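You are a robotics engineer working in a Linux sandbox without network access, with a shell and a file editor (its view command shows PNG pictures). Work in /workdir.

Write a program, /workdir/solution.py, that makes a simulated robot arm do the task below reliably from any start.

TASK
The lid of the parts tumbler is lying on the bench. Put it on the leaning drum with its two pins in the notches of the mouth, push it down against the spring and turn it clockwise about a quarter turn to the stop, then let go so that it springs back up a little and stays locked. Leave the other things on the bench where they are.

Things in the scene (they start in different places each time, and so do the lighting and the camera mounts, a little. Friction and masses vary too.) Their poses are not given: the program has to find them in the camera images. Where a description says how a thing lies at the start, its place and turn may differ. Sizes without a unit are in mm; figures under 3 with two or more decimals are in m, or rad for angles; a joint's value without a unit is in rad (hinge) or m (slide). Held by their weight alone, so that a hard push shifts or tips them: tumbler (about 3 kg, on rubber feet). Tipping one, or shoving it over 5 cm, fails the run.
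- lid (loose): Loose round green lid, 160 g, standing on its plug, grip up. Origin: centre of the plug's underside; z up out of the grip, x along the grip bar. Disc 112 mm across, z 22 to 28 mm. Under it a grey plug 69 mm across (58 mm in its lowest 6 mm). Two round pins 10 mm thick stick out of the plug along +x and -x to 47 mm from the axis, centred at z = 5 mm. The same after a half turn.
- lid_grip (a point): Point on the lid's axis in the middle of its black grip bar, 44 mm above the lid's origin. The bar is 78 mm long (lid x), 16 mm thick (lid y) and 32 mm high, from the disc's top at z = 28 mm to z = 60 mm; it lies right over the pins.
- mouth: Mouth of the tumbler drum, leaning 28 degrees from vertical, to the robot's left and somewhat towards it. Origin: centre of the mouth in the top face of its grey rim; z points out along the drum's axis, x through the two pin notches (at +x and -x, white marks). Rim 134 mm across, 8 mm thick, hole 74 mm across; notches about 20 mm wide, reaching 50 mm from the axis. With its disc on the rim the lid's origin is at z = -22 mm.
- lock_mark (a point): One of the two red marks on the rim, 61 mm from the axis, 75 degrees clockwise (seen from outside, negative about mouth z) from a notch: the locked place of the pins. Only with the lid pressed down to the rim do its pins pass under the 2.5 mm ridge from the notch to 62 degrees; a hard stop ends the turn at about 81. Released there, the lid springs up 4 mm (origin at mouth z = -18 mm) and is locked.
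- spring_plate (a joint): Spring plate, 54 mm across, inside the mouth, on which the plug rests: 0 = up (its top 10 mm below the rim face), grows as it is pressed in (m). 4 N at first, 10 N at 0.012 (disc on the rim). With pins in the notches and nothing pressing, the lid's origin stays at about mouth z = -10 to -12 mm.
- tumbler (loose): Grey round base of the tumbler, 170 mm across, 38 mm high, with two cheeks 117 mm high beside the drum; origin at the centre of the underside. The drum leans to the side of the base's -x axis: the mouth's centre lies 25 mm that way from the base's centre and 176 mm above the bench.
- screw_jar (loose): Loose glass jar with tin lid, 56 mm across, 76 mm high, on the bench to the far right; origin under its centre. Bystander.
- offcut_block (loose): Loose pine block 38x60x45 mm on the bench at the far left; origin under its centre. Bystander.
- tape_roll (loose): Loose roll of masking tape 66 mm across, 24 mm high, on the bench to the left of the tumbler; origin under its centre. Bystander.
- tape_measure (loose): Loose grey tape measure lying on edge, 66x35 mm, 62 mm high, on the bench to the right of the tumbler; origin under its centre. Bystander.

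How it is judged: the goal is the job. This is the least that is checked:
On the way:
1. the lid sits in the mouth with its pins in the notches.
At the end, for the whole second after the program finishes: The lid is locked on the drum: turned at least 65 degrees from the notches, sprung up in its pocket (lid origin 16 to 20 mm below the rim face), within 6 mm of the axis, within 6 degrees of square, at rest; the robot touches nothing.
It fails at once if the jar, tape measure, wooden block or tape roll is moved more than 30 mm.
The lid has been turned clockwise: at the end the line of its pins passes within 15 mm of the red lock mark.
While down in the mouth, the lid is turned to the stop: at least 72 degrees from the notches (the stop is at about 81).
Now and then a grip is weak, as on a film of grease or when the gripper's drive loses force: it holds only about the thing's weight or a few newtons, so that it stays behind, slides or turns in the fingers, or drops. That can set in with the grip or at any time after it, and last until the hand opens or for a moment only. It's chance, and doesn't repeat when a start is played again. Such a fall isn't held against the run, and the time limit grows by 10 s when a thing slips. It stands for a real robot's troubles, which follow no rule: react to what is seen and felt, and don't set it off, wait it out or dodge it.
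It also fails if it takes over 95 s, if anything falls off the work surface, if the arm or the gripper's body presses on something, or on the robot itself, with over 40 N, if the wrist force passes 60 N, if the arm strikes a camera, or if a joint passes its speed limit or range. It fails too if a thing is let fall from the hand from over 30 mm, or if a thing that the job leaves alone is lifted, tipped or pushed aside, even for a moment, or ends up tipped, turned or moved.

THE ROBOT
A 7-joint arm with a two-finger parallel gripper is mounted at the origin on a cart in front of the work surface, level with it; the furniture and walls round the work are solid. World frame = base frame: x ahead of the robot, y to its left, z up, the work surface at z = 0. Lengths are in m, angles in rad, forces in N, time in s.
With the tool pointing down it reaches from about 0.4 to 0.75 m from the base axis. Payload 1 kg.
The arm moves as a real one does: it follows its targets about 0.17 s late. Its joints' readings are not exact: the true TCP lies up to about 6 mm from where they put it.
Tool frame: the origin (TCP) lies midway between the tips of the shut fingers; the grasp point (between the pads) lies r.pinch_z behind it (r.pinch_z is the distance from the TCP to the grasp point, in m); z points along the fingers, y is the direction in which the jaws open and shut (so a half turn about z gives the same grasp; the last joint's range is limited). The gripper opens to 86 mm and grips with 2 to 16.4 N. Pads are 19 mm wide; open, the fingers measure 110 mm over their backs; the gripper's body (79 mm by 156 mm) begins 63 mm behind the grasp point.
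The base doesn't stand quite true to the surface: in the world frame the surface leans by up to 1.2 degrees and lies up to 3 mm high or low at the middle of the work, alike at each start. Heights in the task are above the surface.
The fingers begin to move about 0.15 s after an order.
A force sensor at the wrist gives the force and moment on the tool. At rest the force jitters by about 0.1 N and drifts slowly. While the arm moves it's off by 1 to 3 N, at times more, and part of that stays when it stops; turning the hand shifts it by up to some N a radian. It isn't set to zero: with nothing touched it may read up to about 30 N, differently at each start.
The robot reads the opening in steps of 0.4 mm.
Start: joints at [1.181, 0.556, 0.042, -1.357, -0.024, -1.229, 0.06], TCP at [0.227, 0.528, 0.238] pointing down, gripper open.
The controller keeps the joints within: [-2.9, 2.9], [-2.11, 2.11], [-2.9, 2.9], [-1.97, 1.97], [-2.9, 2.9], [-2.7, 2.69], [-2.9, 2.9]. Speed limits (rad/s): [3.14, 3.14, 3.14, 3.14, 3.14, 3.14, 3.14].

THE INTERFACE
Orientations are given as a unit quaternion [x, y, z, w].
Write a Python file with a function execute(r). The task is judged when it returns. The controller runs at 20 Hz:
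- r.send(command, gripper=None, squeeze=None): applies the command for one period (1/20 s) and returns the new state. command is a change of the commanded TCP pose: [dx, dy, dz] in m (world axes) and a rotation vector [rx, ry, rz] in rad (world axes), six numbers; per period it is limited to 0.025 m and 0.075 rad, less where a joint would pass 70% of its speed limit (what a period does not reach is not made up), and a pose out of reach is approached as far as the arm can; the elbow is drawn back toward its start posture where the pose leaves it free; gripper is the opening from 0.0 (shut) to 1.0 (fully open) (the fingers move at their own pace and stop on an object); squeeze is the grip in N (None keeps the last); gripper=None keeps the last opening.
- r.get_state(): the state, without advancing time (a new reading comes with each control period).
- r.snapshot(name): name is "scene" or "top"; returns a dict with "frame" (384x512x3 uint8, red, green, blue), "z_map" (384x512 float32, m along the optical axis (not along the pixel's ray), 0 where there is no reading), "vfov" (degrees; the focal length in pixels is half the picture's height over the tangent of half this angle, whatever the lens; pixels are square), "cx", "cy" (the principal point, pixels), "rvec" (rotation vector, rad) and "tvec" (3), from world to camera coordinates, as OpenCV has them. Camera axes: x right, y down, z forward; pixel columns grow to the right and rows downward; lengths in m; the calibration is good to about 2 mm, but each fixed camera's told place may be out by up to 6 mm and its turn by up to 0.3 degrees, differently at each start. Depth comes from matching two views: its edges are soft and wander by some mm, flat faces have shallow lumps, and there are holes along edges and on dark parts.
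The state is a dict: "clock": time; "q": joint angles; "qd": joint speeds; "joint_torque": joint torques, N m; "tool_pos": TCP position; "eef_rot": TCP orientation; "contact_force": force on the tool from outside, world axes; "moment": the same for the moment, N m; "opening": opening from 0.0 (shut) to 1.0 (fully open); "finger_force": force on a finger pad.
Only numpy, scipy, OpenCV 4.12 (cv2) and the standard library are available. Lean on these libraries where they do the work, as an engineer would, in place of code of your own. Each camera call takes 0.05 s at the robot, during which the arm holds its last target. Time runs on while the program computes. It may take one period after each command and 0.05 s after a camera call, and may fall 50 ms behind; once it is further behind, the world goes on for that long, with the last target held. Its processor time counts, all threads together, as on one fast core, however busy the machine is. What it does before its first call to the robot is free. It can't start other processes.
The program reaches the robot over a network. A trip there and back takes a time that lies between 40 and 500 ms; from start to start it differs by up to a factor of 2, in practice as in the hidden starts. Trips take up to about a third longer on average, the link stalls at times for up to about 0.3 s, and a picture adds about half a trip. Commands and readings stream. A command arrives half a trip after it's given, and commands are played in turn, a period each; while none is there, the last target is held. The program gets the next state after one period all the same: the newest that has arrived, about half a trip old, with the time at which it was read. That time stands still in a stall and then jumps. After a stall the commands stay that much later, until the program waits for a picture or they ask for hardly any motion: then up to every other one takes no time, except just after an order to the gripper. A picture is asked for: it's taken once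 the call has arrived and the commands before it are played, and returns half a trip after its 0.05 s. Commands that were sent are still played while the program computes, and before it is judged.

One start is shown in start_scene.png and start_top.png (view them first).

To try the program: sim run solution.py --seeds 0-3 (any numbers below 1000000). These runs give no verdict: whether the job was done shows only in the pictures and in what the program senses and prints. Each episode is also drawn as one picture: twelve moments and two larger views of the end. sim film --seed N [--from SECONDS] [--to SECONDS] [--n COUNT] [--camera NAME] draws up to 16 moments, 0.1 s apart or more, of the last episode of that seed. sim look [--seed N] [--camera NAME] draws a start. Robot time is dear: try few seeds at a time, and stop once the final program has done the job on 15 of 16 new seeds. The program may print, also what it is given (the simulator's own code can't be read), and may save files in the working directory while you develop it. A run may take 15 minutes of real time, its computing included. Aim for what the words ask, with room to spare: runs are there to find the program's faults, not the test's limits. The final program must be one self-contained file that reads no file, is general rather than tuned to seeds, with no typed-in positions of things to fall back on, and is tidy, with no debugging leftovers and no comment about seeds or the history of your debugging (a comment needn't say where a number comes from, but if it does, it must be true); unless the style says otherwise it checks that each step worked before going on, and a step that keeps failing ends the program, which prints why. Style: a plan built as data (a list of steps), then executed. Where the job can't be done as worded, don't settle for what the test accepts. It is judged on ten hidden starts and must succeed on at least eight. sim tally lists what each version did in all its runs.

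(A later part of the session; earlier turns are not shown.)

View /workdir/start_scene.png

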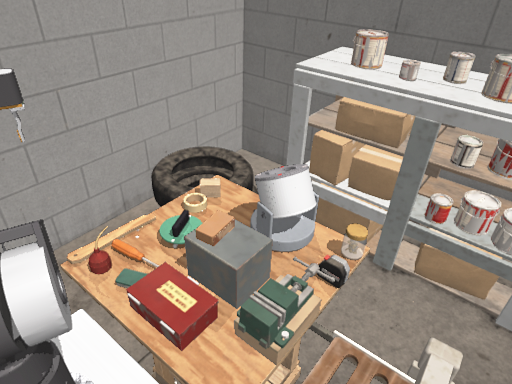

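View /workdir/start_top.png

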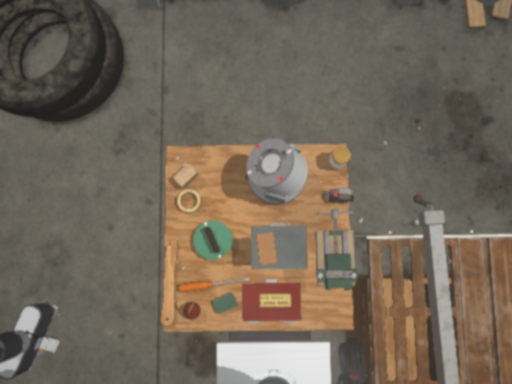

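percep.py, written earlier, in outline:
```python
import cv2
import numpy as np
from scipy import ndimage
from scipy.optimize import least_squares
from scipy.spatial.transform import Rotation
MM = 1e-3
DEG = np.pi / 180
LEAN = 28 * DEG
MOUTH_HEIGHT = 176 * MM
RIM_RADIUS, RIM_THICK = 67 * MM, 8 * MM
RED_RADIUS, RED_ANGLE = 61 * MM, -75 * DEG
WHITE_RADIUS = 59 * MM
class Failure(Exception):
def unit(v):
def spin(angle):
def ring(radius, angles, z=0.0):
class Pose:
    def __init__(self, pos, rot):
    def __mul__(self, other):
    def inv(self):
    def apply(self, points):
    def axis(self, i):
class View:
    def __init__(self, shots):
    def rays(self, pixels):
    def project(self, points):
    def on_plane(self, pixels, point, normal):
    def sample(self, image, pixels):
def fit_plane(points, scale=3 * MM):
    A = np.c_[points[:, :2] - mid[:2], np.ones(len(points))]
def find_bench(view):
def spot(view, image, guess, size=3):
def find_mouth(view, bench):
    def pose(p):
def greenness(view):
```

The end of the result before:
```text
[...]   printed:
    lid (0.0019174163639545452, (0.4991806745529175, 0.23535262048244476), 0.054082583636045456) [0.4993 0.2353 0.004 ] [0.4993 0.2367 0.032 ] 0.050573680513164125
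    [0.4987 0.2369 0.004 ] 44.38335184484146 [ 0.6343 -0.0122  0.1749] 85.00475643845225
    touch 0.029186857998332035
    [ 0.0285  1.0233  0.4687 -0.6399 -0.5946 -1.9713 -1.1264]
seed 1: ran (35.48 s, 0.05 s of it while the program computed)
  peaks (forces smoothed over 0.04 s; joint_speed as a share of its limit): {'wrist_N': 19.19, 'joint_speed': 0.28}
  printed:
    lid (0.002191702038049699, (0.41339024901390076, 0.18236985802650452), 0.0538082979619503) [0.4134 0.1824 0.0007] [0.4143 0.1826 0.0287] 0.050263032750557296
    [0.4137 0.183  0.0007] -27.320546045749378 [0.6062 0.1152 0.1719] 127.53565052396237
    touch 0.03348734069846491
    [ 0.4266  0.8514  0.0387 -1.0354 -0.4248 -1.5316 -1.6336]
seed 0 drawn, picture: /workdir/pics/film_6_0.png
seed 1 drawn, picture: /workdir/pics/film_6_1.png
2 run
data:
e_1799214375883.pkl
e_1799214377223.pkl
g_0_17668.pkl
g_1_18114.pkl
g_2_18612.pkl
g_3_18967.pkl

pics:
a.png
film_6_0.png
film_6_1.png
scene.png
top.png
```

```bash
cd /workdir; cat > pl.py <<'E'
from percep import *
import pickle,glob,sys
np.set_printoptions(precision=2,suppress=True,linewidth=200)
rows=[]
for f in sorted(glob.glob('data/e_*'))[-2:]:
    log,shots=pickle.load(open(f,'rb'));print(f)
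    tag=None
    for i,s in enumerate(log):
        R=Rotation.from_quat(s['eef_rot']);new=s['tag']!=tag
        if new and s['tag'] in('over','touch','in'): f0=s['contact_force'];m0=s['moment'];p0=s['tool_pos']
        tag=s['tag']
        if i%(3 if tag in('touch','in','close') else 6)==0:
            I=R.inv().apply
            print(tag,'%.2f'%s['clock'],I(s['tool_pos']-p0)*1e3,'err',I(s['cp']-s['tool_pos'])*1e3,np.degrees((R.inv()*Rotation.from_quat(s['cq'])).as_rotvec()),'F',I(s['contact_force']-f0),'M',I(s['moment']-m0),'%.1f %.1f'%(s['opening']*86,s['finger_force']))
    for cam in('top','scene'):
        row=[]
        for n in('pre','lift','h60','h15','in'):
            v=View([shots[n][cam]]);u,w=v.project(shots[n]['state']['tool_pos']).astype(int)
            row.append(cv2.resize(v.rgb[w-50:w+50,u-50:u+50,::-1].astype('u1'),None,fx=4,fy=4,interpolation=cv2.INTER_CUBIC))
        rows.append(np.hstack(row))
cv2.imwrite('pics/a.png',np.vstack(rows))
E
python3 pl.py > o.txt; head -175 o.txt
```

View /workdir/pics/a.png

View /workdir/pics/film_6_0.png

```text
data/e_1799214375883.pkl
Traceback (most recent call last):
  File "/workdir/pl.py", line 14, in <module>
    print(tag,'%.2f'%s['clock'],I(s['tool_pos']-p0)*1e3,'err',I(s['cp']-s['tool_pos'])*1e3,np.degrees((R.inv()*Rotation.from_quat(s['cq'])).as_rotvec()),'F',I(s['contact_force']-f0),'M',I(s['moment']-m0),'%.1f %.1f'%(s['opening']*86,s['finger_force']))
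                                                ^^
NameError: name 'p0' is not defined
```

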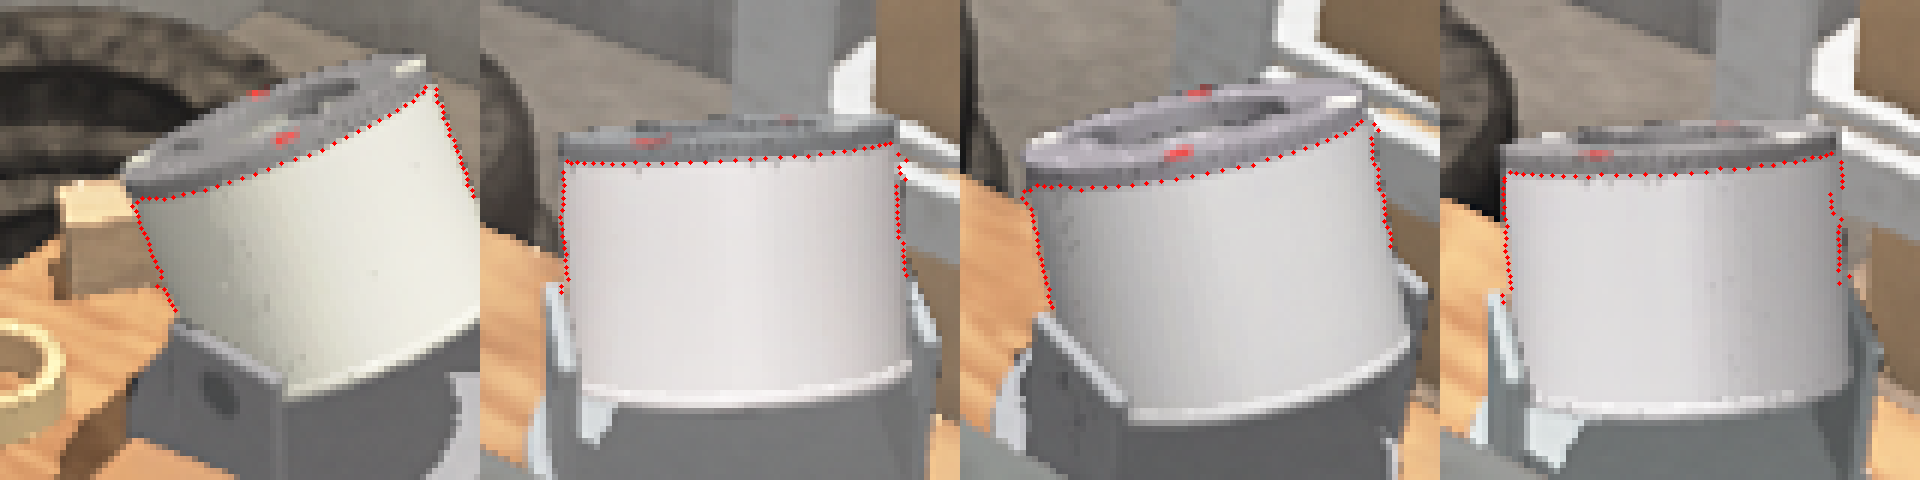

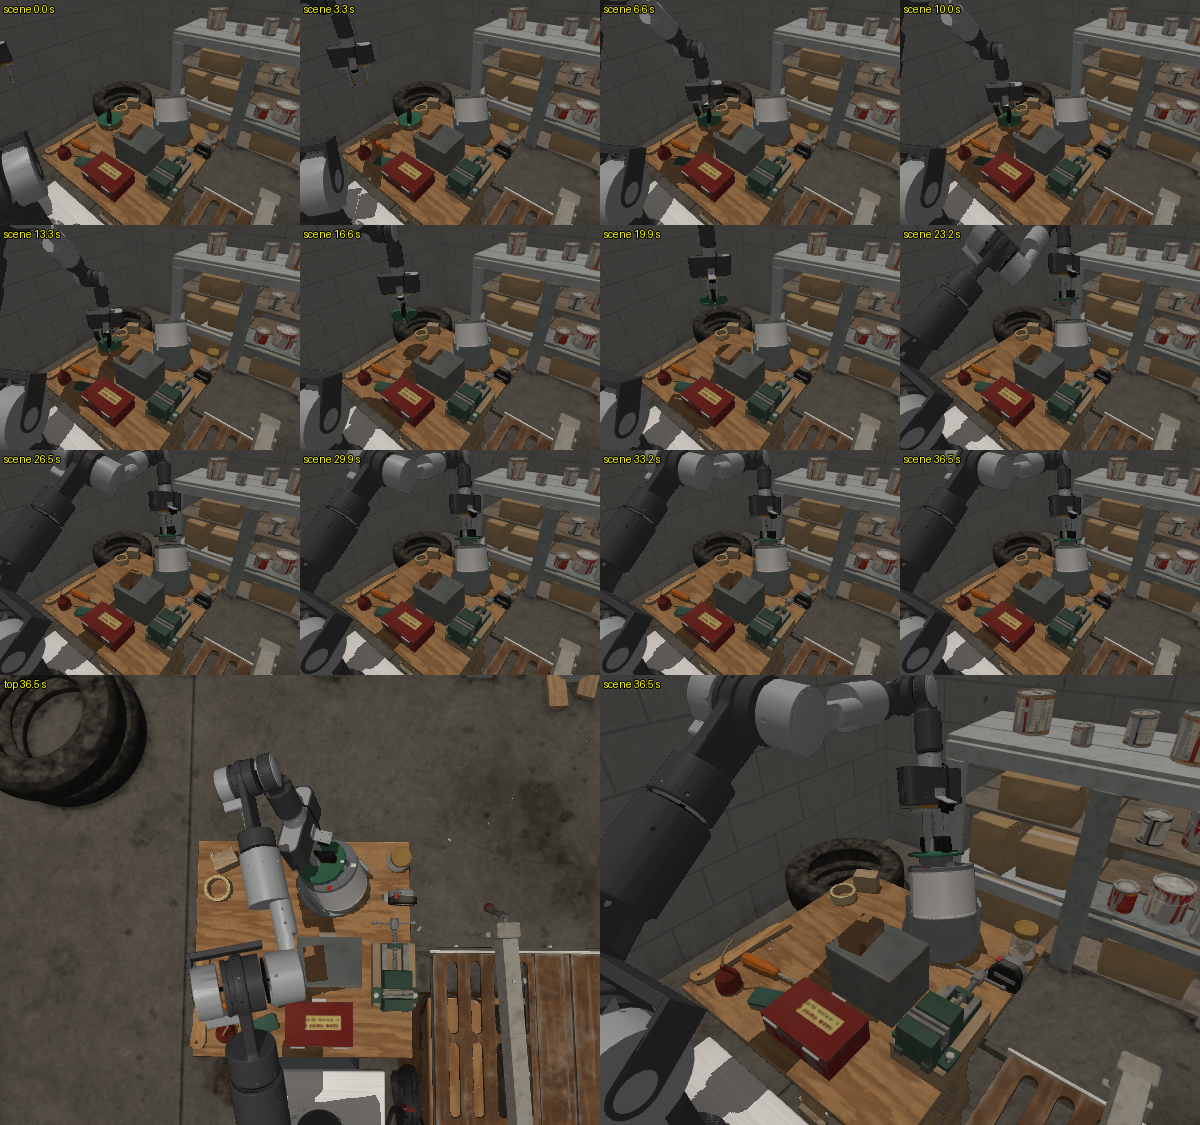

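```bash
cd /workdir; sed -i "s/tag'\] in('over'/tag'] in('','over'/" pl.py; python3 pl.py > o.txt; grep -v '^over' o.txt | sed 's/  */ /g' | head -180
```

View /workdir/pics/a.png

```text
data/e_1799214375883.pkl
 1.27 [0. 0. 0.] err [-0.09 0.04 0.1 ] [-0. -0.02 0. ] F [0. 0. 0.] M [0. 0. 0.] 85.9 0.0
touch 8.01 [-0.02 -0.01 -0. ] err [-0.33 -1.49 0.26] [ 0.14 0.06 -0.06] F [-0.03 0.02 -0.03] M [ 0. 0. -0.] 51.6 0.0
touch 8.14 [-0.01 -0.06 -0.03] err [-0.34 -1.44 1.04] [ 0.14 0.06 -0.06] F [-0.08 -0.02 0.07] M [ 0. 0.01 -0. ] 51.6 0.0
touch 8.31 [ 0.25 0.01 -0.81] err [-0.6 -1.52 2.57] [ 0.16 -0.01 -0.06] F [-0.46 0.03 -0.13] M [ 0.01 -0.02 -0.01] 51.6 0.0
touch 8.47 [ 0.63 0.14 -0.81] err [-0.98 -1.65 3.32] [ 0.18 -0.06 -0.06] F [-0.43 0.03 -0.22] M [ 0.01 -0.01 -0. ] 51.6 0.0
touch 8.62 [ 0.38 0. -0.3 ] err [-0.74 -1.51 3.56] [ 0.17 -0.06 -0.06] F [-0.35 0.37 0.21] M [-0. -0.01 -0. ] 51.6 0.0
touch 8.78 [ 0.69 0.19 -0.13] err [-1.05 -1.7 4.14] [ 0.19 -0.12 -0.06] F [0.1 0.47 0.07] M [-0.01 -0.01 -0.01] 51.6 0.0
touch 8.92 [0.87 0.21 0.08] err [-1.24 -1.72 4.68] [ 0.21 -0.17 -0.06] F [-0.25 0.1 -0.05] M [-0. -0.01 -0.01] 51.6 0.0
touch 9.07 [1.05 0.26 0.31] err [-1.43 -1.78 5.19] [ 0.22 -0.21 -0.06] F [-0.4 0.21 -0.1 ] M [ 0. -0.02 -0.01] 51.6 0.0
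touch 9.22 [1.26 0.33 0.76] err [-1.64 -1.86 5.5 ] [ 0.24 -0.24 -0.05] F [-0.5 0.21 -0.02] M [ 0. -0.02 -0.01] 51.6 0.0
touch 9.37 [0.56 0.09 2.82] err [-0.92 -1.61 4.19] [ 0.18 -0.1 -0.06] F [0. 0.33 0.06] M [-0.01 -0.01 -0. ] 51.6 0.0
touch 9.53 [0.42 0.07 4.17] err [-0.78 -1.6 3.59] [ 0.17 -0.05 -0.06] F [-0.07 0.33 0.22] M [-0.01 -0.01 -0. ] 51.6 0.0
touch 9.67 [0.37 0.04 5.04] err [-0.73 -1.56 3.47] [ 0.16 -0.03 -0.06] F [-0.52 0.37 -0.15] M [-0.01 -0.01 0. ] 51.6 0.0
touch 9.76 [0.34 0.05 5.5 ] err [-0.7 -1.57 3.76] [ 0.17 -0.03 -0.06] F [-0.36 0.49 -0.04] M [-0.01 -0.01 -0.01] 51.6 0.0
touch 9.97 [0.31 0.03 6.61] err [-0.66 -1.55 3.4 ] [ 0.16 -0.02 -0.06] F [-0.55 0.17 -0.22] M [-0. -0.02 -0.01] 51.6 0.0
touch 10.11 [0.31 0.06 7.28] err [-0.67 -1.59 3.48] [ 0.16 -0.02 -0.06] F [-0.35 0.22 -0.28] M [ 0. -0.01 -0.01] 51.6 0.0
touch 10.26 [0.33 0.03 8.02] err [-0.69 -1.56 3.49] [ 0.16 -0.02 -0.06] F [-0.39 0.11 -0.05] M [-0.01 -0.01 -0.01] 51.6 0.0
touch 10.43 [0.33 0.01 8.85] err [-0.69 -1.54 3.41] [ 0.16 -0.02 -0.06] F [-0.12 0.42 -0.26] M [ 0.01 -0.01 -0.01] 51.6 0.0
touch 10.57 [0.3 0.04 9.64] err [-0.66 -1.57 3.37] [ 0.16 -0.02 -0.06] F [-0.33 0.2 -0.24] M [ 0. -0.01 0. ] 51.6 0.0
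touch 10.72 [ 0.33 0.03 10.35] err [-0.69 -1.57 3.41] [ 0.16 -0.02 -0.06] F [-0.28 0.39 -0.22] M [-0. -0. -0.01] 51.6 0.0
touch 10.88 [ 0.31 0.02 11.12] err [-0.67 -1.56 3.39] [ 0.16 -0.02 -0.06] F [-0.24 0.19 -0.32] M [ 0.02 -0.01 -0. ] 51.6 0.0
touch 10.99 [ 0.32 0.01 11.7 ] err [-0.68 -1.55 3.56] [ 0.16 -0.02 -0.06] F [-0.13 0.07 -0. ] M [ 0. -0. -0.] 51.6 0.0
touch 11.18 [ 0.32 0.01 12.61] err [-0.68 -1.56 3.4 ] [ 0.16 -0.02 -0.06] F [-0.46 -0.01 0.16] M [-0. -0.01 -0.01] 51.6 0.0
touch 11.28 [ 0.33 0.03 13.17] err [-0.69 -1.57 3.59] [ 0.16 -0.02 -0.06] F [-0.46 0.13 0.12] M [-0. -0.01 -0.01] 51.6 0.0
touch 11.47 [ 0.31 0.04 14.08] err [-0.67 -1.58 3.43] [ 0.16 -0.02 -0.06] F [-0.41 0.07 0.37] M [ 0. -0.01 -0.01] 51.6 0.0
touch 11.61 [ 0.32 0.02 14.77] err [-0.68 -1.57 3.49] [ 0.16 -0.02 -0.06] F [-0.41 0.04 0.03] M [ 0.01 -0.01 0. ] 51.6 0.0
touch 11.77 [ 0.32 0.02 15.27] err [-0.68 -1.58 3.74] [ 0.17 -0.02 -0.07] F [-0.69 -0.16 -1.84] M [ 0.03 -0.06 -0. ] 51.6 1.0
touch 11.90 [ 0.43 0.1 15.34] err [-0.79 -1.66 4.17] [ 0.18 -0.02 -0.06] F [-1.34 -0.69 -4.69] M [ 0.09 -0.24 0.01] 51.6 2.4
touch 12.07 [ 0.44 0.1 15.37] err [-0.8 -1.66 4.14] [ 0.19 -0.02 -0.07] F [-2.11 -1.66 -9.17] M [ 0.19 -0.4 0.01] 51.6 4.6
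touch 12.22 [ 0.43 0.1 15.39] err [-0.78 -1.67 4.11] [ 0.2 -0.01 -0.07] F [ -2.85 -2.36 -12.08] M [ 0.3 -0.54 0.02] 51.6 6.1
touch 12.38 [ 0.91 0.51 15.43] err [-1.29 -2.09 4.08] [ 0.25 -0.08 -0.05] F [ -2.82 -2.45 -14.02] M [ 0.33 -0.54 0.01] 51.6 7.1
touch 12.52 [ 0.95 0.5 15.43] err [-1.34 -2.09 4.08] [ 0.25 -0.09 -0.05] F [ -3.16 -2.47 -15.3 ] M [ 0.37 -0.62 0.02] 51.6 7.7
touch 12.66 [ 0.93 0.51 15.44] err [-1.31 -2.1 4.07] [ 0.26 -0.08 -0.06] F [ -3.09 -2.69 -15.85] M [ 0.43 -0.62 0. ] 51.6 7.8
touch 12.82 [ 0.95 0.48 15.42] err [-1.32 -2.04 -1.1 ] [ 0.26 -0.07 -0.05] F [ -3.46 -2.45 -15.67] M [ 0.39 -0.67 0.02] 51.6 7.9
touch 12.97 [ 0.96 0.51 15.4 ] err [-1.33 -2.07 -1.09] [ 0.27 -0.07 -0.05] F [ -3.48 -2.37 -15.93] M [ 0.37 -0.68 0.02] 51.6 8.0
touch 13.11 [ 0.93 0.48 15.46] err [-1.3 -2.04 -1.14] [ 0.25 -0.06 -0.05] F [ -3.49 -2.59 -16.16] M [ 0.4 -0.69 0.02] 51.6 8.1
touch 13.27 [ 0.96 0.5 15.44] err [-1.32 -2.06 -1.12] [ 0.24 -0.07 -0.05] F [ -3.47 -2.71 -16.21] M [ 0.39 -0.68 0.02] 51.6 8.1
touch 13.41 [ 0.93 0.49 15.44] err [-1.29 -2.05 -1.12] [ 0.24 -0.02 -0.05] F [ -2.03 -1.92 -14.44] M [ 0.25 -0.35 0.02] 51.6 7.2
touch 13.57 [ 0.94 0.49 15.42] err [-1.3 -2.05 -1.1 ] [ 0.24 -0. -0.05] F [ -1.47 -1.81 -13.91] M [ 0.21 -0.24 0.02] 51.6 7.0
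close 13.67 [ 0.93 0.51 15.42] err [-1.28 -2.07 -1.1 ] [ 0.24 0. -0.05] F [ -1.3 -1.83 -13.93] M [ 0.2 -0.24 0.02] 51.6 7.0
close 13.86 [ 0.94 0.5 15.41] err [-1.29 -2.05 -1.09] [ 0.24 0. -0.05] F [ -1.55 -1.89 -14.02] M [ 0.21 -0.24 0.02] 51.6 7.0
close 14.03 [ 0.94 0.5 15.44] err [-1.29 -2.06 -1.11] [ 0.23 0.01 -0.05] F [ -1.43 -1.9 -14.17] M [ 0.21 -0.24 0.03] 51.6 7.1
close 14.17 [ 0.94 0.5 15.44] err [-1.29 -2.06 -1.11] [ 0.23 0.01 -0.05] F [ -1.42 -2.04 -14.26] M [ 0.22 -0.25 0.02] 51.6 7.1
close 14.29 [ 1.17 1.97 15.41] err [-1.55 -3.55 -1.09] [ 0.33 -0.08 -0.09] F [ -0.19 -0.22 -12.12] M [ 0.07 -0.04 -0. ] 36.1 6.1
close 14.43 [ 1.25 1.35 15.42] err [-1.62 -2.92 -1.1 ] [ 0.28 -0.07 -0.1 ] F [ -0.45 -0.89 -12.39] M [ 0.2 -0.07 0.03] 15.9 26.5
close 14.60 [ 1.27 1.32 15.42] err [-1.64 -2.89 -1.1 ] [ 0.3 -0.07 -0.08] F [ -0.39 -0.45 -12.61] M [ 0.14 -0.05 0.03] 15.9 26.5
close 14.77 [ 1.29 1.32 15.42] err [-1.67 -2.89 -1.1 ] [ 0.28 -0.07 -0.09] F [ -0.34 -0.93 -12.76] M [ 0.24 -0.03 0.02] 15.9 26.5
close 14.93 [ 1.28 1.33 15.42] err [-1.65 -2.9 -1.1 ] [ 0.29 -0.07 -0.09] F [ -0.51 -0.46 -12.61] M [ 0.18 -0.06 0.01] 15.9 26.5
close 15.03 [ 1.27 1.32 15.42] err [-1.64 -2.89 -1.1 ] [ 0.29 -0.07 -0.09] F [ -0.56 -0.59 -12.76] M [ 0.2 -0.05 0.01] 15.9 26.5
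lift 15.34 [ 1.27 1.34 15.42] err [ -1.61 -2.77 -28.84] [ 0.3 -0.05 -0.08] F [ -0.94 -0.43 -12.99] M [ 0.15 -0.09 0.02] 15.9 26.5
lift 15.65 [ 1.28 1.32 15.42] err [ -1.56 -2.41 -92.76] [ 0.3 -0.06 -0.08] F [ -0.82 0.27 -11.9 ] M [ 0.07 -0.08 0.02] 15.9 26.4
lift 15.97 [-3.97 -1.58 -7.16] err [ 2.05 -0.09 -141.33] [-0.07 0.6 -0.05] F [-0.07 -0.05 2.61] M [-0.01 -0.01 -0. ] 15.9 25.1
lift 16.24 [ -3. -0.46 -61.63] err [ 1.31 -0.89 -136.31] [ 0.04 0.39 -0.1 ] F [-0.16 1.33 2.45] M [-0.02 0. -0.01] 15.9 25.1
lift 16.58 [ -2.6 -0.32 -141.65] err [ 1.23 -0.98 -63.83] [ 0.05 0.28 -0.11] F [-0.55 -0.11 2.13] M [-0.01 0.01 -0.01] 15.9 25.1
lift 16.87 [ -2.42 -0.02 -190.26] err [ 1.36 -1.16 -15.22] [ 0.09 0.2 -0.11] F [-0.03 0.78 1.21] M [-0.01 0.01 -0.01] 15.9 25.1
lift 17.18 [ -1.02 0.13 -204. ] err [ 0.23 -1.26 -1.49] [ 0.1 0.12 -0.07] F [-0.12 0.06 1.67] M [-0. 0. -0.01] 15.9 25.1
lift 18.82 [ 0.46 0.69 -205.89] err [-0.72 -1.58 0.4 ] [ 0.17 -0.03 -0.06] F [-0.46 0.37 2.09] M [-0.01 -0.01 -0.01] 15.9 25.1
carry 19.14 [ 0.47 0.67 -205.88] err [-3.91 21.95 0.06] [ 0.98 -2.37 -3.19] F [-0.55 0.21 2.15] M [-0.01 -0.01 -0. ] 15.9 25.1
carry 19.45 [ -0.66 0.5 -206.15] err [-11.19 79.35 -0.58] [ 2.87 -7.97 -10.77] F [-0.46 -0.68 2.27] M [ 0.04 -0.01 -0.02] 15.9 25.1
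carry 19.73 [ -8.01 15.39 -209.04] err [-25.34 133.78 0.68] [ 4.96 -13.7 -17.95] F [-0.44 -1.21 2.12] M [0.04 0.06 0. ] 15.9 25.1
carry 20.06 [ -48.67 63.4 -208.48] err [-46.38 136.31 -0.72] [ 5.45 -14.48 -19.23] F [0.17 0.04 3.37] M [-0.07 0.24 0.03] 15.9 25.1
carry 20.34 [-111.34 106.26 -203.73] err [-56.47 105.05 0.67] [ 4.73 -12.07 -16.09] F [-0.04 0.21 2.49] M [-0.19 0.41 0.05] 15.9 25.1
carry 20.65 [-192.85 134.99 -190.64] err [-34.2 41.1 3.74] [ 2.67 -5.68 -7.5 ] F [0.02 0.62 2.63] M [-0.34 0.56 0.06] 15.9 25.1
carry 20.96 [-239.45 139.64 -173.19] err [-14.75 9.43 -1.87] [ 0.98 -1.72 -2.35] F [0.12 0.16 1.75] M [-0.41 0.62 0.06] 15.9 25.2
carry 21.26 [-247.77 141.28 -168.84] err [-8.03 2.54 -8.28] [ 0.03 -1.65 -1.81] F [0.63 0.49 2.42] M [-0.46 0.65 0.07] 15.9 25.1
carry 22.87 [-250.31 136.55 -172.45] err [-7.97 6.9 -1.32] [ 0.35 -1.08 -1.51] F [0.91 0.21 2.13] M [-0.44 0.65 0.08] 15.9 25.2
carry 23.20 [-250.35 136.52 -172.44] err [-8.19 6.83 11.52] [ 0.34 -1.07 -1.51] F [ 0.79 -0.04 2.26] M [-0.43 0.65 0.07] 15.9 25.2
carry 23.50 [-249.79 135.09 -172.29] err [-9.39 7.51 33.87] [ 0.22 -1.06 -1.44] F [ 1.23 -0.82 2.24] M [-0.36 0.65 0.07] 15.9 25.2
carry 23.80 [-250.34 135.86 -160.18] err [-9.68 6.5 32.28] [ 0.51 -0.97 -1.25] F [1. 0.39 1.76] M [-0.43 0.64 0.07] 15.9 25.2
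carry 24.06 [-251.21 135.01 -141.15] err [-8.93 7.13 13.25] [ 0.43 -0.92 -1.24] F [ 1.02 -0.16 2.84] M [-0.44 0.64 0.07] 15.9 25.2
carry 24.40 [-254.19 137.88 -127.33] err [-4.2 6.52 -1.59] [ 0.19 -1.03 -1.86] F [-0.15 0.11 2.23] M [-0.46 0.58 0.07] 15.9 25.2
carry 24.69 [-251.91 135.04 -127.33] err [-7.59 7.76 -1.15] [ 0.3 -0.98 -1.45] F [ 0.87 -0.55 2.27] M [-0.42 0.65 0.07] 15.9 25.2
in 26.35 [0. 0. 0.] err [-7.97 6.92 -1.12] [ 0.34 -1.08 -1.51] F [0. 0. 0.] M [0. 0. 0.] 15.9 25.2
in 26.48 [-0. 0. -0.01] err [-7.98 6.91 -0.52] [ 0.34 -1.08 -1.51] F [-0.09 -0.11 0.11] M [-0. -0.01 0.01] 15.9 25.2
in 26.66 [ 0.02 0.01 -0.02] err [-8.02 6.9 0.09] [ 0.35 -1.08 -1.51] F [ 0.03 -0.11 -0.13] M [-0. -0. 0.] 15.9 25.2
in 26.81 [-0.1 -0.02 0.11] err [-7.91 6.93 0.56] [ 0.33 -1.08 -1.51] F [-0.24 -0.1 0.28] M [ 0.01 -0.01 -0. ] 15.9 25.2
in 26.92 [-0.05 0. 0.24] err [-7.97 6.9 1.03] [ 0.34 -1.08 -1.52] F [-0.06 -0.02 0.16] M [ 0. -0.01 0. ] 15.9 25.2
in 26.92 [-0.05 0. 0.24] err [-7.98 6.9 1.63] [ 0.34 -1.08 -1.52] F [-0.06 -0.02 0.16] M [ 0. -0.01 0. ] 15.9 25.2
in 27.21 [ 0.05 -0.02 1.2 ] err [-8.09 6.91 1.26] [ 0.34 -1.08 -1.5 ] F [-0.02 -0.1 0.19] M [-0. 0. 0.] 15.9 25.2
in 27.40 [ 0.18 -0.05 1.71] err [-8.24 6.95 1.35] [ 0.34 -1.08 -1.49] F [0.09 0.26 0.06] M [-0. 0.01 0.01] 15.9 25.2
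in 27.53 [-0.12 0.01 2.02] err [-7.94 6.88 1.64] [ 0.35 -1.08 -1.52] F [ 0.07 0.2 -0.14] M [-0.01 0. 0.01] 15.9 25.2
in 27.69 [ 0.02 -0.03 2.64] err [-8.1 6.92 1.62] [ 0.34 -1.08 -1.5 ] F [0.21 0.18 0.25] M [-0. -0. 0.] 15.9 25.2
in 27.79 [ 0.05 -0.03 3.03] err [-8.14 6.91 1.83] [ 0.34 -1.08 -1.5 ] F [0.19 0.03 0.07] M [ 0.01 -0.01 0. ] 15.9 25.2
in 28.01 [ 0.01 -0.04 3.87] err [-8.11 6.92 1.58] [ 0.34 -1.08 -1.5 ] F [-0.05 -0.06 0.19] M [ 0.01 -0. -0. ] 15.9 25.2
in 28.13 [-0.02 -0.03 4.38] err [-8.09 6.91 1.67] [ 0.34 -1.08 -1.51] F [ 0.22 -0.19 -0.02] M [0.01 0. 0. ] 15.9 25.2
in 28.28 [-0.05 -0.04 5. ] err [-8.07 6.91 1.65] [ 0.34 -1.08 -1.51] F [ 0.08 -0.31 0.12] M [0. 0. 0.01] 15.9 25.2
in 28.42 [-0.04 -0.05 5.5 ] err [-8.1 6.92 1.74] [ 0.34 -1.08 -1.5 ] F [ 0.04 -0.32 -0.09] M [-0. -0.01 0.01] 15.9 25.2
in 28.42 [-0.04 -0.05 5.5 ] err [-8.11 6.91 2.34] [ 0.34 -1.08 -1.5 ] F [ 0.04 -0.32 -0.09] M [-0. -0.01 0.01] 15.9 25.2
in 28.76 [-0.07 -0.05 6.85] err [-8.08 6.91 1.59] [ 0.34 -1.08 -1.51] F [ 0.23 0.1 -0.11] M [-0.01 0. 0.01] 15.9 25.2
in 28.91 [-0.11 -0.01 7.4 ] err [-8.05 6.87 1.63] [ 0.35 -1.08 -1.51] F [ 0.21 -0.01 -0. ] M [-0. -0. 0.01] 15.9 25.2
in 29.05 [-0.11 0.03 7.72] err [-8.07 6.83 1.91] [ 0.37 -1.09 -1.52] F [ 0.23 -0.1 -0.06] M [-0.01 0. 0. ] 15.9 25.2
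in 29.21 [-0.18 0.12 8.2 ] err [-8.02 6.73 2.03] [ 0.38 -1.11 -1.53] F [-0.03 0.14 0.11] M [-0. -0. 0.] 15.9 25.2
in 29.33 [-0.18 0.2 8.52] err [-8.02 6.64 2.31] [ 0.41 -1.12 -1.54] F [-0.04 0.04 -0.1 ] M [ 0. -0. 0.] 15.9 25.2
in 29.51 [-0.25 0.34 8.95] err [-7.97 6.49 2.48] [ 0.45 -1.14 -1.56] F [ 0.28 -0.07 0.17] M [-0.01 -0. 0. ] 15.9 25.2
in 29.66 [-0.29 0.51 9.3 ] err [-7.94 6.31 2.73] [ 0.49 -1.16 -1.58] F [0.12 0.2 0.3 ] M [-0. 0. -0.] 15.9 25.2
in 29.81 [-0.4 0.36 10. ] err [-7.85 6.46 2.62] [ 0.46 -1.14 -1.58] F [ 0.48 -0.16 -0.14] M [ 0. -0. 0.] 15.9 25.2
in 29.96 [-0.16 0.12 11.15] err [-8.09 6.7 2.07] [ 0.39 -1.11 -1.53] F [0.42 0.05 0.06] M [0. 0.01 0. ] 15.9 25.2
in 30.11 [-0.24 0.03 11.85] err [-8.02 6.8 1.96] [ 0.37 -1.09 -1.52] F [-0.1 -0.03 0.08] M [ 0. -0. 0.] 15.9 25.2
in 30.15 [-0.25 0.01 12.08] err [-8.02 6.81 2.33] [ 0.36 -1.09 -1.52] F [-0.07 -0.13 -0.05] M [-0.01 -0. 0.01] 15.9 25.2
in 30.41 [-0.27 -0.05 13.17] err [-8.01 6.88 1.84] [ 0.35 -1.08 -1.52] F [ 0.09 0.34 -0.02] M [-0.01 -0. 0.01] 15.9 25.2
in 30.52 [-0.23 -0.06 13.68] err [-8.06 6.88 1.92] [ 0.35 -1.08 -1.51] F [-0.01 0.21 -0.1 ] M [-0.01 -0.01 0.01] 15.9 25.2
in 30.69 [-0.22 -0.07 14.34] err [-8.08 6.89 1.87] [ 0.35 -1.08 -1.51] F [ 0.01 0.06 -0.09] M [-0. -0. 0.] 15.9 25.2
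in 30.86 [-0.26 -0.08 15. ] err [-8.06 6.89 1.8 ] [ 0.35 -1.08 -1.51] F [ 0.1 -0.01 -0.21] M [-0. -0. 0.01] 15.9 25.2
in 31.00 [-0.27 -0.08 15.58] err [-8.06 6.89 1.82] [ 0.35 -1.08 -1.51] F [-0.11 -0.05 -0.22] M [-0. -0.01 0. ] 15.9 25.2
in 31.14 [-0.3 -0.09 15.83] err [-8.04 6.88 2.17] [ 0.38 -1.08 -1.52] F [ 0.01 0.02 -1.12] M [ 0.03 -0. 0. ] 15.9 25.2
in 31.30 [-0.32 -0.13 15.93] err [-8.03 6.91 2.67] [ 0.42 -1.09 -1.52] F [-0.05 -0.06 -3.2 ] M [ 0.09 0.02 -0. ] 15.9 24.6
in 31.46 [-0.36 -0.17 16. ] err [-8. 6.92 3.2 ] [ 0.48 -1.09 -1.53] F [-0.17 -0.22 -5.51] M [ 0.17 0.03 -0. ] 15.9 24.8
in 31.61 [-0.39 -0.22 16.11] err [-7.99 6.95 3.69] [ 0.52 -1.1 -1.53] F [-0.17 -0.3 -8.31] M [ 0.26 0.05 -0.02] 15.9 24.9
in 31.73 [-0.43 -0.25 16.16] err [-7.96 6.97 4.24] [ 0.56 -1.11 -1.54] F [ -0.25 -0.4 -10.07] M [ 0.33 0.08 -0.01] 15.9 25.1
in 31.82 [-0.43 -0.25 16.18] err [-7.97 6.96 4.82] [ 0.59 -1.11 -1.54] F [ -0.37 -0.44 -10.95] M [ 0.36 0.08 -0.02] 15.9 24.5
in 32.02 [-0.44 -0.31 16.23] err [-7.97 6.99 5.37] [ 0.65 -1.1 -1.54] F [ -0.56 -0.77 -13.17] M [ 0.45 0.09 -0.03] 15.9 24.7
in 32.18 [-0.48 -0.33 16.28] err [-7.94 6.98 5.73] [ 0.7 -1.1 -1.55] F [ -0.75 -0.85 -15.05] M [ 0.53 0.09 -0.04] 15.9 25.0
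in 32.36 [-0.48 -0.35 16.37] err [-7.93 6.99 5.65] [ 0.75 -1.09 -1.55] F [ -0.78 -1.03 -17.1 ] M [ 0.61 0.09 -0.04] 15.9 25.0
in 32.50 [-0.48 -0.37 16.43] err [-7.93 6.99 5.59] [ 0.79 -1.09 -1.55] F [ -0.73 -1.46 -18.74] M [ 0.68 0.09 -0.05] 15.9 25.4
in 32.66 [-0.54 -0.39 16.48] err [-7.87 6.99 5.55] [ 0.84 -1.08 -1.56] F [ -1.14 -1.38 -20.46] M [ 0.76 0.09 -0.05] 15.9 25.9
in 32.76 [-0.66 -0.36 16.61] err [-7.74 6.95 5.43] [ 0.86 -1.06 -1.57] F [ -1.42 -1.7 -21.81] M [ 0.8 0.07 -0.06] 15.9 26.3
in 32.91 [-0.67 -0.36 16.69] err [-7.72 6.94 5.36] [ 0.9 -1.05 -1.57] F [ -1.49 -1.81 -22.77] M [ 0.84 0.05 -0.06] 15.9 26.5
in 33.10 [-0.7 -0.38 16.67] err [-7.69 6.95 5.37] [ 0.92 -1.05 -1.58] F [ -1.48 -1.93 -22.99] M [ 0.84 0.06 -0.07] 15.9 26.5
data/e_1799214377223.pkl
 0.92 [0. 0. 0.] err [-0.1 -0.14 0.12] [ 0.01 -0.02 -0.01] F [0. 0. 0.] M [0. 0. 0.] 85.9 0.0
touch 7.36 [0. 0. 0.] err [-1.7 0.15 0.86] [ 0.16 -0.02 -0.07] F [-0.01 0.22 0.11] M [ 0. 0. -0.] 51.6 0.0
touch 7.50 [-0.02 0.01 0.02] err [-1.67 0.14 1.59] [ 0.16 -0.02 -0.06] F [-0.06 0.06 0.1 ] M [ 0. -0. -0.] 51.6 0.0
touch 7.66 [-0.02 0.01 0.02] err [-1.68 0.13 2.34] [ 0.16 -0.02 -0.06] F [-0.21 0.22 0.05] M [ 0.01 -0.01 -0. ] 51.6 0.0
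touch 7.80 [ 0.13 -0.12 0.02] err [-1.83 0.26 3.09] [ 0.14 -0.05 -0.06] F [-0.15 0.27 -0.21] M [ 0. -0. -0.] 51.6 0.0
touch 7.95 [-0.02 -0.03 0.97] err [-1.67 0.18 2.88] [ 0.16 -0.02 -0.07] F [ 0.42 -0.01 0.05] M [-0. 0. -0.] 51.6 0.0
touch 8.11 [-0.12 0.06 1.84] err [-1.58 0.08 2.77] [ 0.17 -0.01 -0.06] F [0.35 0.05 0.02] M [-0. -0.01 -0. ] 51.6 0.0
touch 8.25 [-0.04 0.06 2.52] err [-1.66 0.07 2.84] [ 0.17 -0.01 -0.06] F [0.14 0.06 0.15] M [-0. 0.01 -0.01] 51.6 0.0
touch 8.38 [-0.02 0.01 3.12] err [-1.68 0.12 2.98] [ 0.16 -0.02 -0.06] F [ 0.25 0.13 -0.15] M [ 0. -0. -0.] 51.6 0.0
touch 8.53 [0. 0.01 3.86] err [-1.7 0.12 3. ] [ 0.16 -0.02 -0.06] F [0.11 0.12 0.04] M [-0. 0. -0.] 51.6 0.0
touch 8.67 [-0.01 -0.01 4.52] err [-1.69 0.14 3.08] [ 0.16 -0.02 -0.06] F [-0.05 0.05 0.13] M [-0. 0. 0.] 51.6 0.0
touch 8.86 [-0.01 -0.01 5.49] err [-1.69 0.14 2.87] [ 0.16 -0.02 -0.06] F [0.13 0.23 0.02] M [-0. 0.01 0. ] 51.6 0.0
touch 9.00 [-0.02 -0.03 6.18] err [-1.68 0.16 2.92] [ 0.16 -0.02 -0.06] F [0.15 0.12 0.16] M [-0.01 0. -0. ] 51.6 0.0
touch 9.14 [-0.02 -0.01 6.92] err [-1.68 0.13 2.94] [ 0.17 -0.02 -0.06] F [ 0.23 -0.01 0.03] M [ 0.01 0. -0. ] 51.6 0.0
touch 9.29 [ 0. -0.01 7.64] err [-1.7 0.13 2.96] [ 0.16 -0.02 -0.06] F [ 0.01 -0.26 0.13] M [-0. -0. -0.01] 51.6 0.0
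touch 9.44 [-0.01 -0.02 8.41] err [-1.69 0.14 2.95] [ 0.16 -0.02 -0.07] F [0.06 0.07 0.07] M [-0. -0. -0.] 51.6 0.0
touch 9.58 [ 0.01 -0.01 9.1 ] err [-1.71 0.13 3.01] [ 0.16 -0.02 -0.06] F [ 0.09 -0.11 -0.03] M [ 0.01 0. -0.01] 51.6 0.0
touch 9.76 [ 0.01 -0.04 9.97] err [-1.71 0.16 2.89] [ 0.16 -0.02 -0.06] F [ 0.21 -0.02 -0.13] M [-0. 0. -0.01] 51.6 0.0
touch 9.91 [ 0. -0.02 10.72] err [-1.71 0.14 2.89] [ 0.16 -0.02 -0.06] F [0.08 0.13 0.17] M [0. 0. 0.01] 51.6 0.0
touch 10.06 [-0.03 -0.01 11.48] err [-1.68 0.12 2.88] [ 0.17 -0.02 -0.06] F [ 0.23 -0.02 0.11] M [-0. 0. -0.01] 51.6 0.0
touch 10.18 [ 0.01 -0.05 11.84] err [-1.71 0.16 3.27] [ 0.16 -0.02 -0.05] F [-0.27 0.13 -2.28] M [ 0.05 -0.08 -0.01] 51.6 1.2
touch 10.31 [ 0.01 -0.1 11.91] err [-1.71 0.21 3.45] [ 0.16 -0.01 -0.05] F [-1.18 0.98 -6.3 ] M [-0.06 -0.28 -0.03] 51.6 3.3
touch 10.49 [ 0.03 -0.11 11.95] err [-1.73 0.22 3.41] [ 0.15 0.01 -0.04] F [ -2.36 1.63 -11.45] M [-0.13 -0.51 -0.02] 51.6 5.8
touch 10.65 [ 0.03 -0.11 11.99] err [-1.72 0.22 3.37] [ 0.15 0.03 -0.04] F [ -3.26 2.06 -15.75] M [-0.2 -0.69 -0.03] 51.6 7.9
touch 10.80 [ 0.05 -0.11 12. ] err [-1.74 0.22 3.36] [ 0.15 0.03 -0.04] F [ -3.74 2.41 -17.61] M [-0.24 -0.77 -0.03] 51.6 8.9
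touch 10.93 [ 0.02 -0.06 12.02] err [-1.71 0.18 3.34] [ 0.14 0.02 -0.04] F [ -3.68 2.3 -18.14] M [-0.2 -0.78 -0.03] 51.6 9.2
touch 11.09 [ 0.03 -0.08 12.02] err [-1.72 0.2 1.09] [ 0.14 0.02 -0.04] F [ -3.64 2.25 -18.32] M [-0.2 -0.78 -0.04] 51.6 9.3
touch 11.22 [ 0.06 -0.09 12.02] err [-1.75 0.21 -1.15] [ 0.14 0.02 -0.04] F [ -3.66 2.06 -18.59] M [-0.19 -0.78 -0.03] 51.6 9.3
touch 11.40 [ 0.04 -0.09 12.01] err [-1.73 0.21 -1.14] [ 0.14 0.02 -0.04] F [ -3.65 2.14 -18.5 ] M [-0.2 -0.78 -0.03] 51.6 9.3
touch 11.56 [ 0.05 -0.09 12.01] err [-1.75 0.22 -1.14] [ 0.14 0.02 -0.04] F [ -3.57 2.13 -18.33] M [-0.19 -0.77 -0.03] 51.6 9.3
touch 11.68 [ 0.04 -0.1 12.01] err [-1.72 0.22 -1.14] [ 0.16 0.05 -0.04] F [ -2.17 1.4 -16.21] M [-0.01 -0.5 -0.03] 51.6 8.3
touch 11.82 [ 0.01 -0.12 12. ] err [-1.69 0.23 -1.12] [ 0.17 0.06 -0.04] F [ -1.64 1. -15.44] M [ 0.06 -0.39 -0.02] 51.6 7.9
close 11.99 [ 0.03 -0.08 12. ] err [-1.71 0.2 -1.12] [ 0.17 0.07 -0.04] F [ -1.38 0.93 -15.44] M [ 0.08 -0.38 -0.02] 51.6 7.8
close 12.16 [ 0.02 -0.11 11.99] err [-1.7 0.22 -1.11] [ 0.17 0.07 -0.04] F [ -1.52 0.77 -15.34] M [ 0.08 -0.37 -0.02] 51.6 7.8
close 12.26 [ 0.02 -0.1 11.99] err [-1.71 0.22 -1.12] [ 0.17 0.07 -0.04] F [ -1.63 0.76 -15.33] M [ 0.08 -0.37 -0.03] 51.6 7.8
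close 12.44 [ 0.03 -0.16 12. ] err [-1.72 0.28 -1.13] [ 0.16 0.06 -0.04] F [ -1.53 0.58 -15.51] M [ 0.19 -0.41 -0.03] 51.3 7.9
close 12.58 [ 0.62 -1.17 11.98] err [-2.32 1.32 -1.11] [ 0.02 -0.02 -0.1 ] F [ -1.47 -2.68 -13.07] M [ 0.55 -0.33 -0.01] 31.8 6.7
close 12.73 [ 0.84 1.85 11.97] err [-2.53 -1.76 -1.1 ] [ 0.35 0.05 -0.12] F [ 1.3 4.35 -14.53] M [-0.57 0.22 0. ] 15.9 29.3
close 12.91 [ 0.6 1.13 12. ] err [-2.28 -1.03 -1.12] [ 0.29 0.06 -0.09] F [ 0.6 2.56 -13.43] M [-0.28 0.08 -0.01] 15.9 29.2
close 13.05 [ 0.63 1.13 11.99] err [-2.31 -1.03 -1.12] [ 0.28 0.07 -0.1 ] F [ -0.09 2.44 -14.32] M [-0.21 -0.04 -0.02] 15.9 29.3
close 13.21 [ 0.61 1.11 11.98] err [-2.3 -1.01 -1.11] [ 0.28 0.07 -0.1 ] F [ 0.15 2.56 -14.35] M [-0.24 0. -0.01] 15.9 29.3
close 13.33 [ 0.59 1.12 12. ] err [-2.27 -1.02 -1.13] [ 0.29 0.07 -0.09] F [ 0.24 2.5 -14.13] M [-0.25 0.01 -0.02] 15.9 29.3
lift 13.50 [ 0.62 1.13 11.99] err [-2.3 -1.03 -2.05] [ 0.29 0.07 -0.1 ] F [ 0.23 2.62 -14.17] M [-0.26 0.02 -0.01] 15.9 29.3
lift 13.78 [ 0.6 1.11 11.99] err [ -2.33 -0.82 -39.57] [ 0.28 0.07 -0.09] F [ 0.18 2.51 -14.16] M [-0.25 0.01 -0.02] 15.9 29.3
lift 14.10 [-6.16 3.68 9.25] err [ 2.86 -2.2 -106.09] [ 0.78 0.95 -0.15] F [-1.34 0.19 3.66] M [-0.04 -0.18 -0. ] 15.9 26.1
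lift 14.41 [ -3.1 2.42 -44.56] err [ 0.03 -0.95 -121.61] [ 0.45 0.48 -0.14] F [-0.18 -0.59 2.45] M [ 0. -0.02 -0.01] 15.9 26.1
lift 14.70 [ -3.12 2.13 -113.72] err [ -0.13 -0.71 -89.97] [ 0.35 0.44 -0.12] F [ 1.05 -0.21 2.55] M [ 0.01 -0.01 -0.01] 15.9 26.1
lift 15.00 [ -2.72 3.22 -175.25] err [ -0.11 -1.86 -29.37] [ 0.33 0.32 -0.19] F [1.11 0.43 1.17] M [ 0.01 -0.02 -0.01] 15.9 26.1
lift 15.30 [ -1.57 1.92 -201.72] err [-0.54 -0.85 -2.92] [ 0.26 0.11 -0.09] F [-0.14 -0.29 2.72] M [ 0.02 -0.02 -0. ] 15.9 26.1
lift 15.53 [ -0.66 1.37 -204.05] err [-1.23 -0.36 -0.58] [ 0.24 0.06 -0.08] F [0.23 0.02 2.64] M [-0. -0.02 -0. ] 15.9 26.1
carry 16.99 [ 0.02 0.59 -205. ] err [-1.32 0.03 0.35] [ 0.12 -0.07 -0.33] F [0.22 0.22 2.36] M [ 0. -0.01 0. ] 15.9 26.1
carry 17.28 [ 0.02 0.59 -204.98] err [ 3.44 -1.73 0.21] [-0.48 -0.86 -4.18] F [0.33 0.11 2.22] M [ 0.01 -0.01 -0. ] 15.9 26.1
carry 17.56 [ 0.17 1.06 -204.43] err [12.42 -5.21 -0.64] [ -1.59 -2.29 -11.25] F [ 0.25 -0.41 2.72] M [ 0.01 -0.01 -0.01] 15.9 26.1
carry 17.89 [ 2.91 1.95 -206.98] err [20.5 -6.16 1.01] [ -2.61 -3.58 -16.91] F [ 0.36 -0.48 2.07] M [-0.01 -0.02 0. ] 15.9 26.1
carry 18.18 [ 7.63 5.55 -207.72] err [27.52 -3.64 -0.27] [ -3.34 -4.68 -22. ] F [ 0.61 -0.07 1.92] M [0.01 0.02 0.02] 15.9 26.1
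carry 18.47 [ 12.46 13.75 -209.1 ] err [33.03 2.27 -2.17] [ -3.93 -5.59 -26.32] F [0.62 0.35 1.67] M [0.01 0.07 0.05] 15.9 26.1
carry 18.79 [ 14.94 30.37 -211.33] err [32.53 11.44 -4.24] [ -4.07 -5.86 -27.7 ] F [ 0.35 -0.19 1.63] M [-0.01 0.11 0.06] 15.9 26.1
carry 19.07 [ 11.01 50.28 -213.39] err [30.81 21.05 -6.01] [ -4.41 -6.36 -30.18] F [0.46 0.91 2.77] M [-0.03 0.16 0.06] 15.9 26.1
carry 19.38 [ -4.92 76.98 -214.59] err [21.48 28.15 -6.58] [ -4.19 -6.1 -28.98] F [1.42 1.7 1.96] M [-0.07 0.2 0.06] 15.9 26.2
carry 19.69 [ -33.46 100.5 -213.3 ] err [10.67 30.84 -6.07] [ -3.84 -5.67 -26.87] F [0.3 0.99 1.83] M [-0.13 0.21 0.03] 15.9 26.2
```

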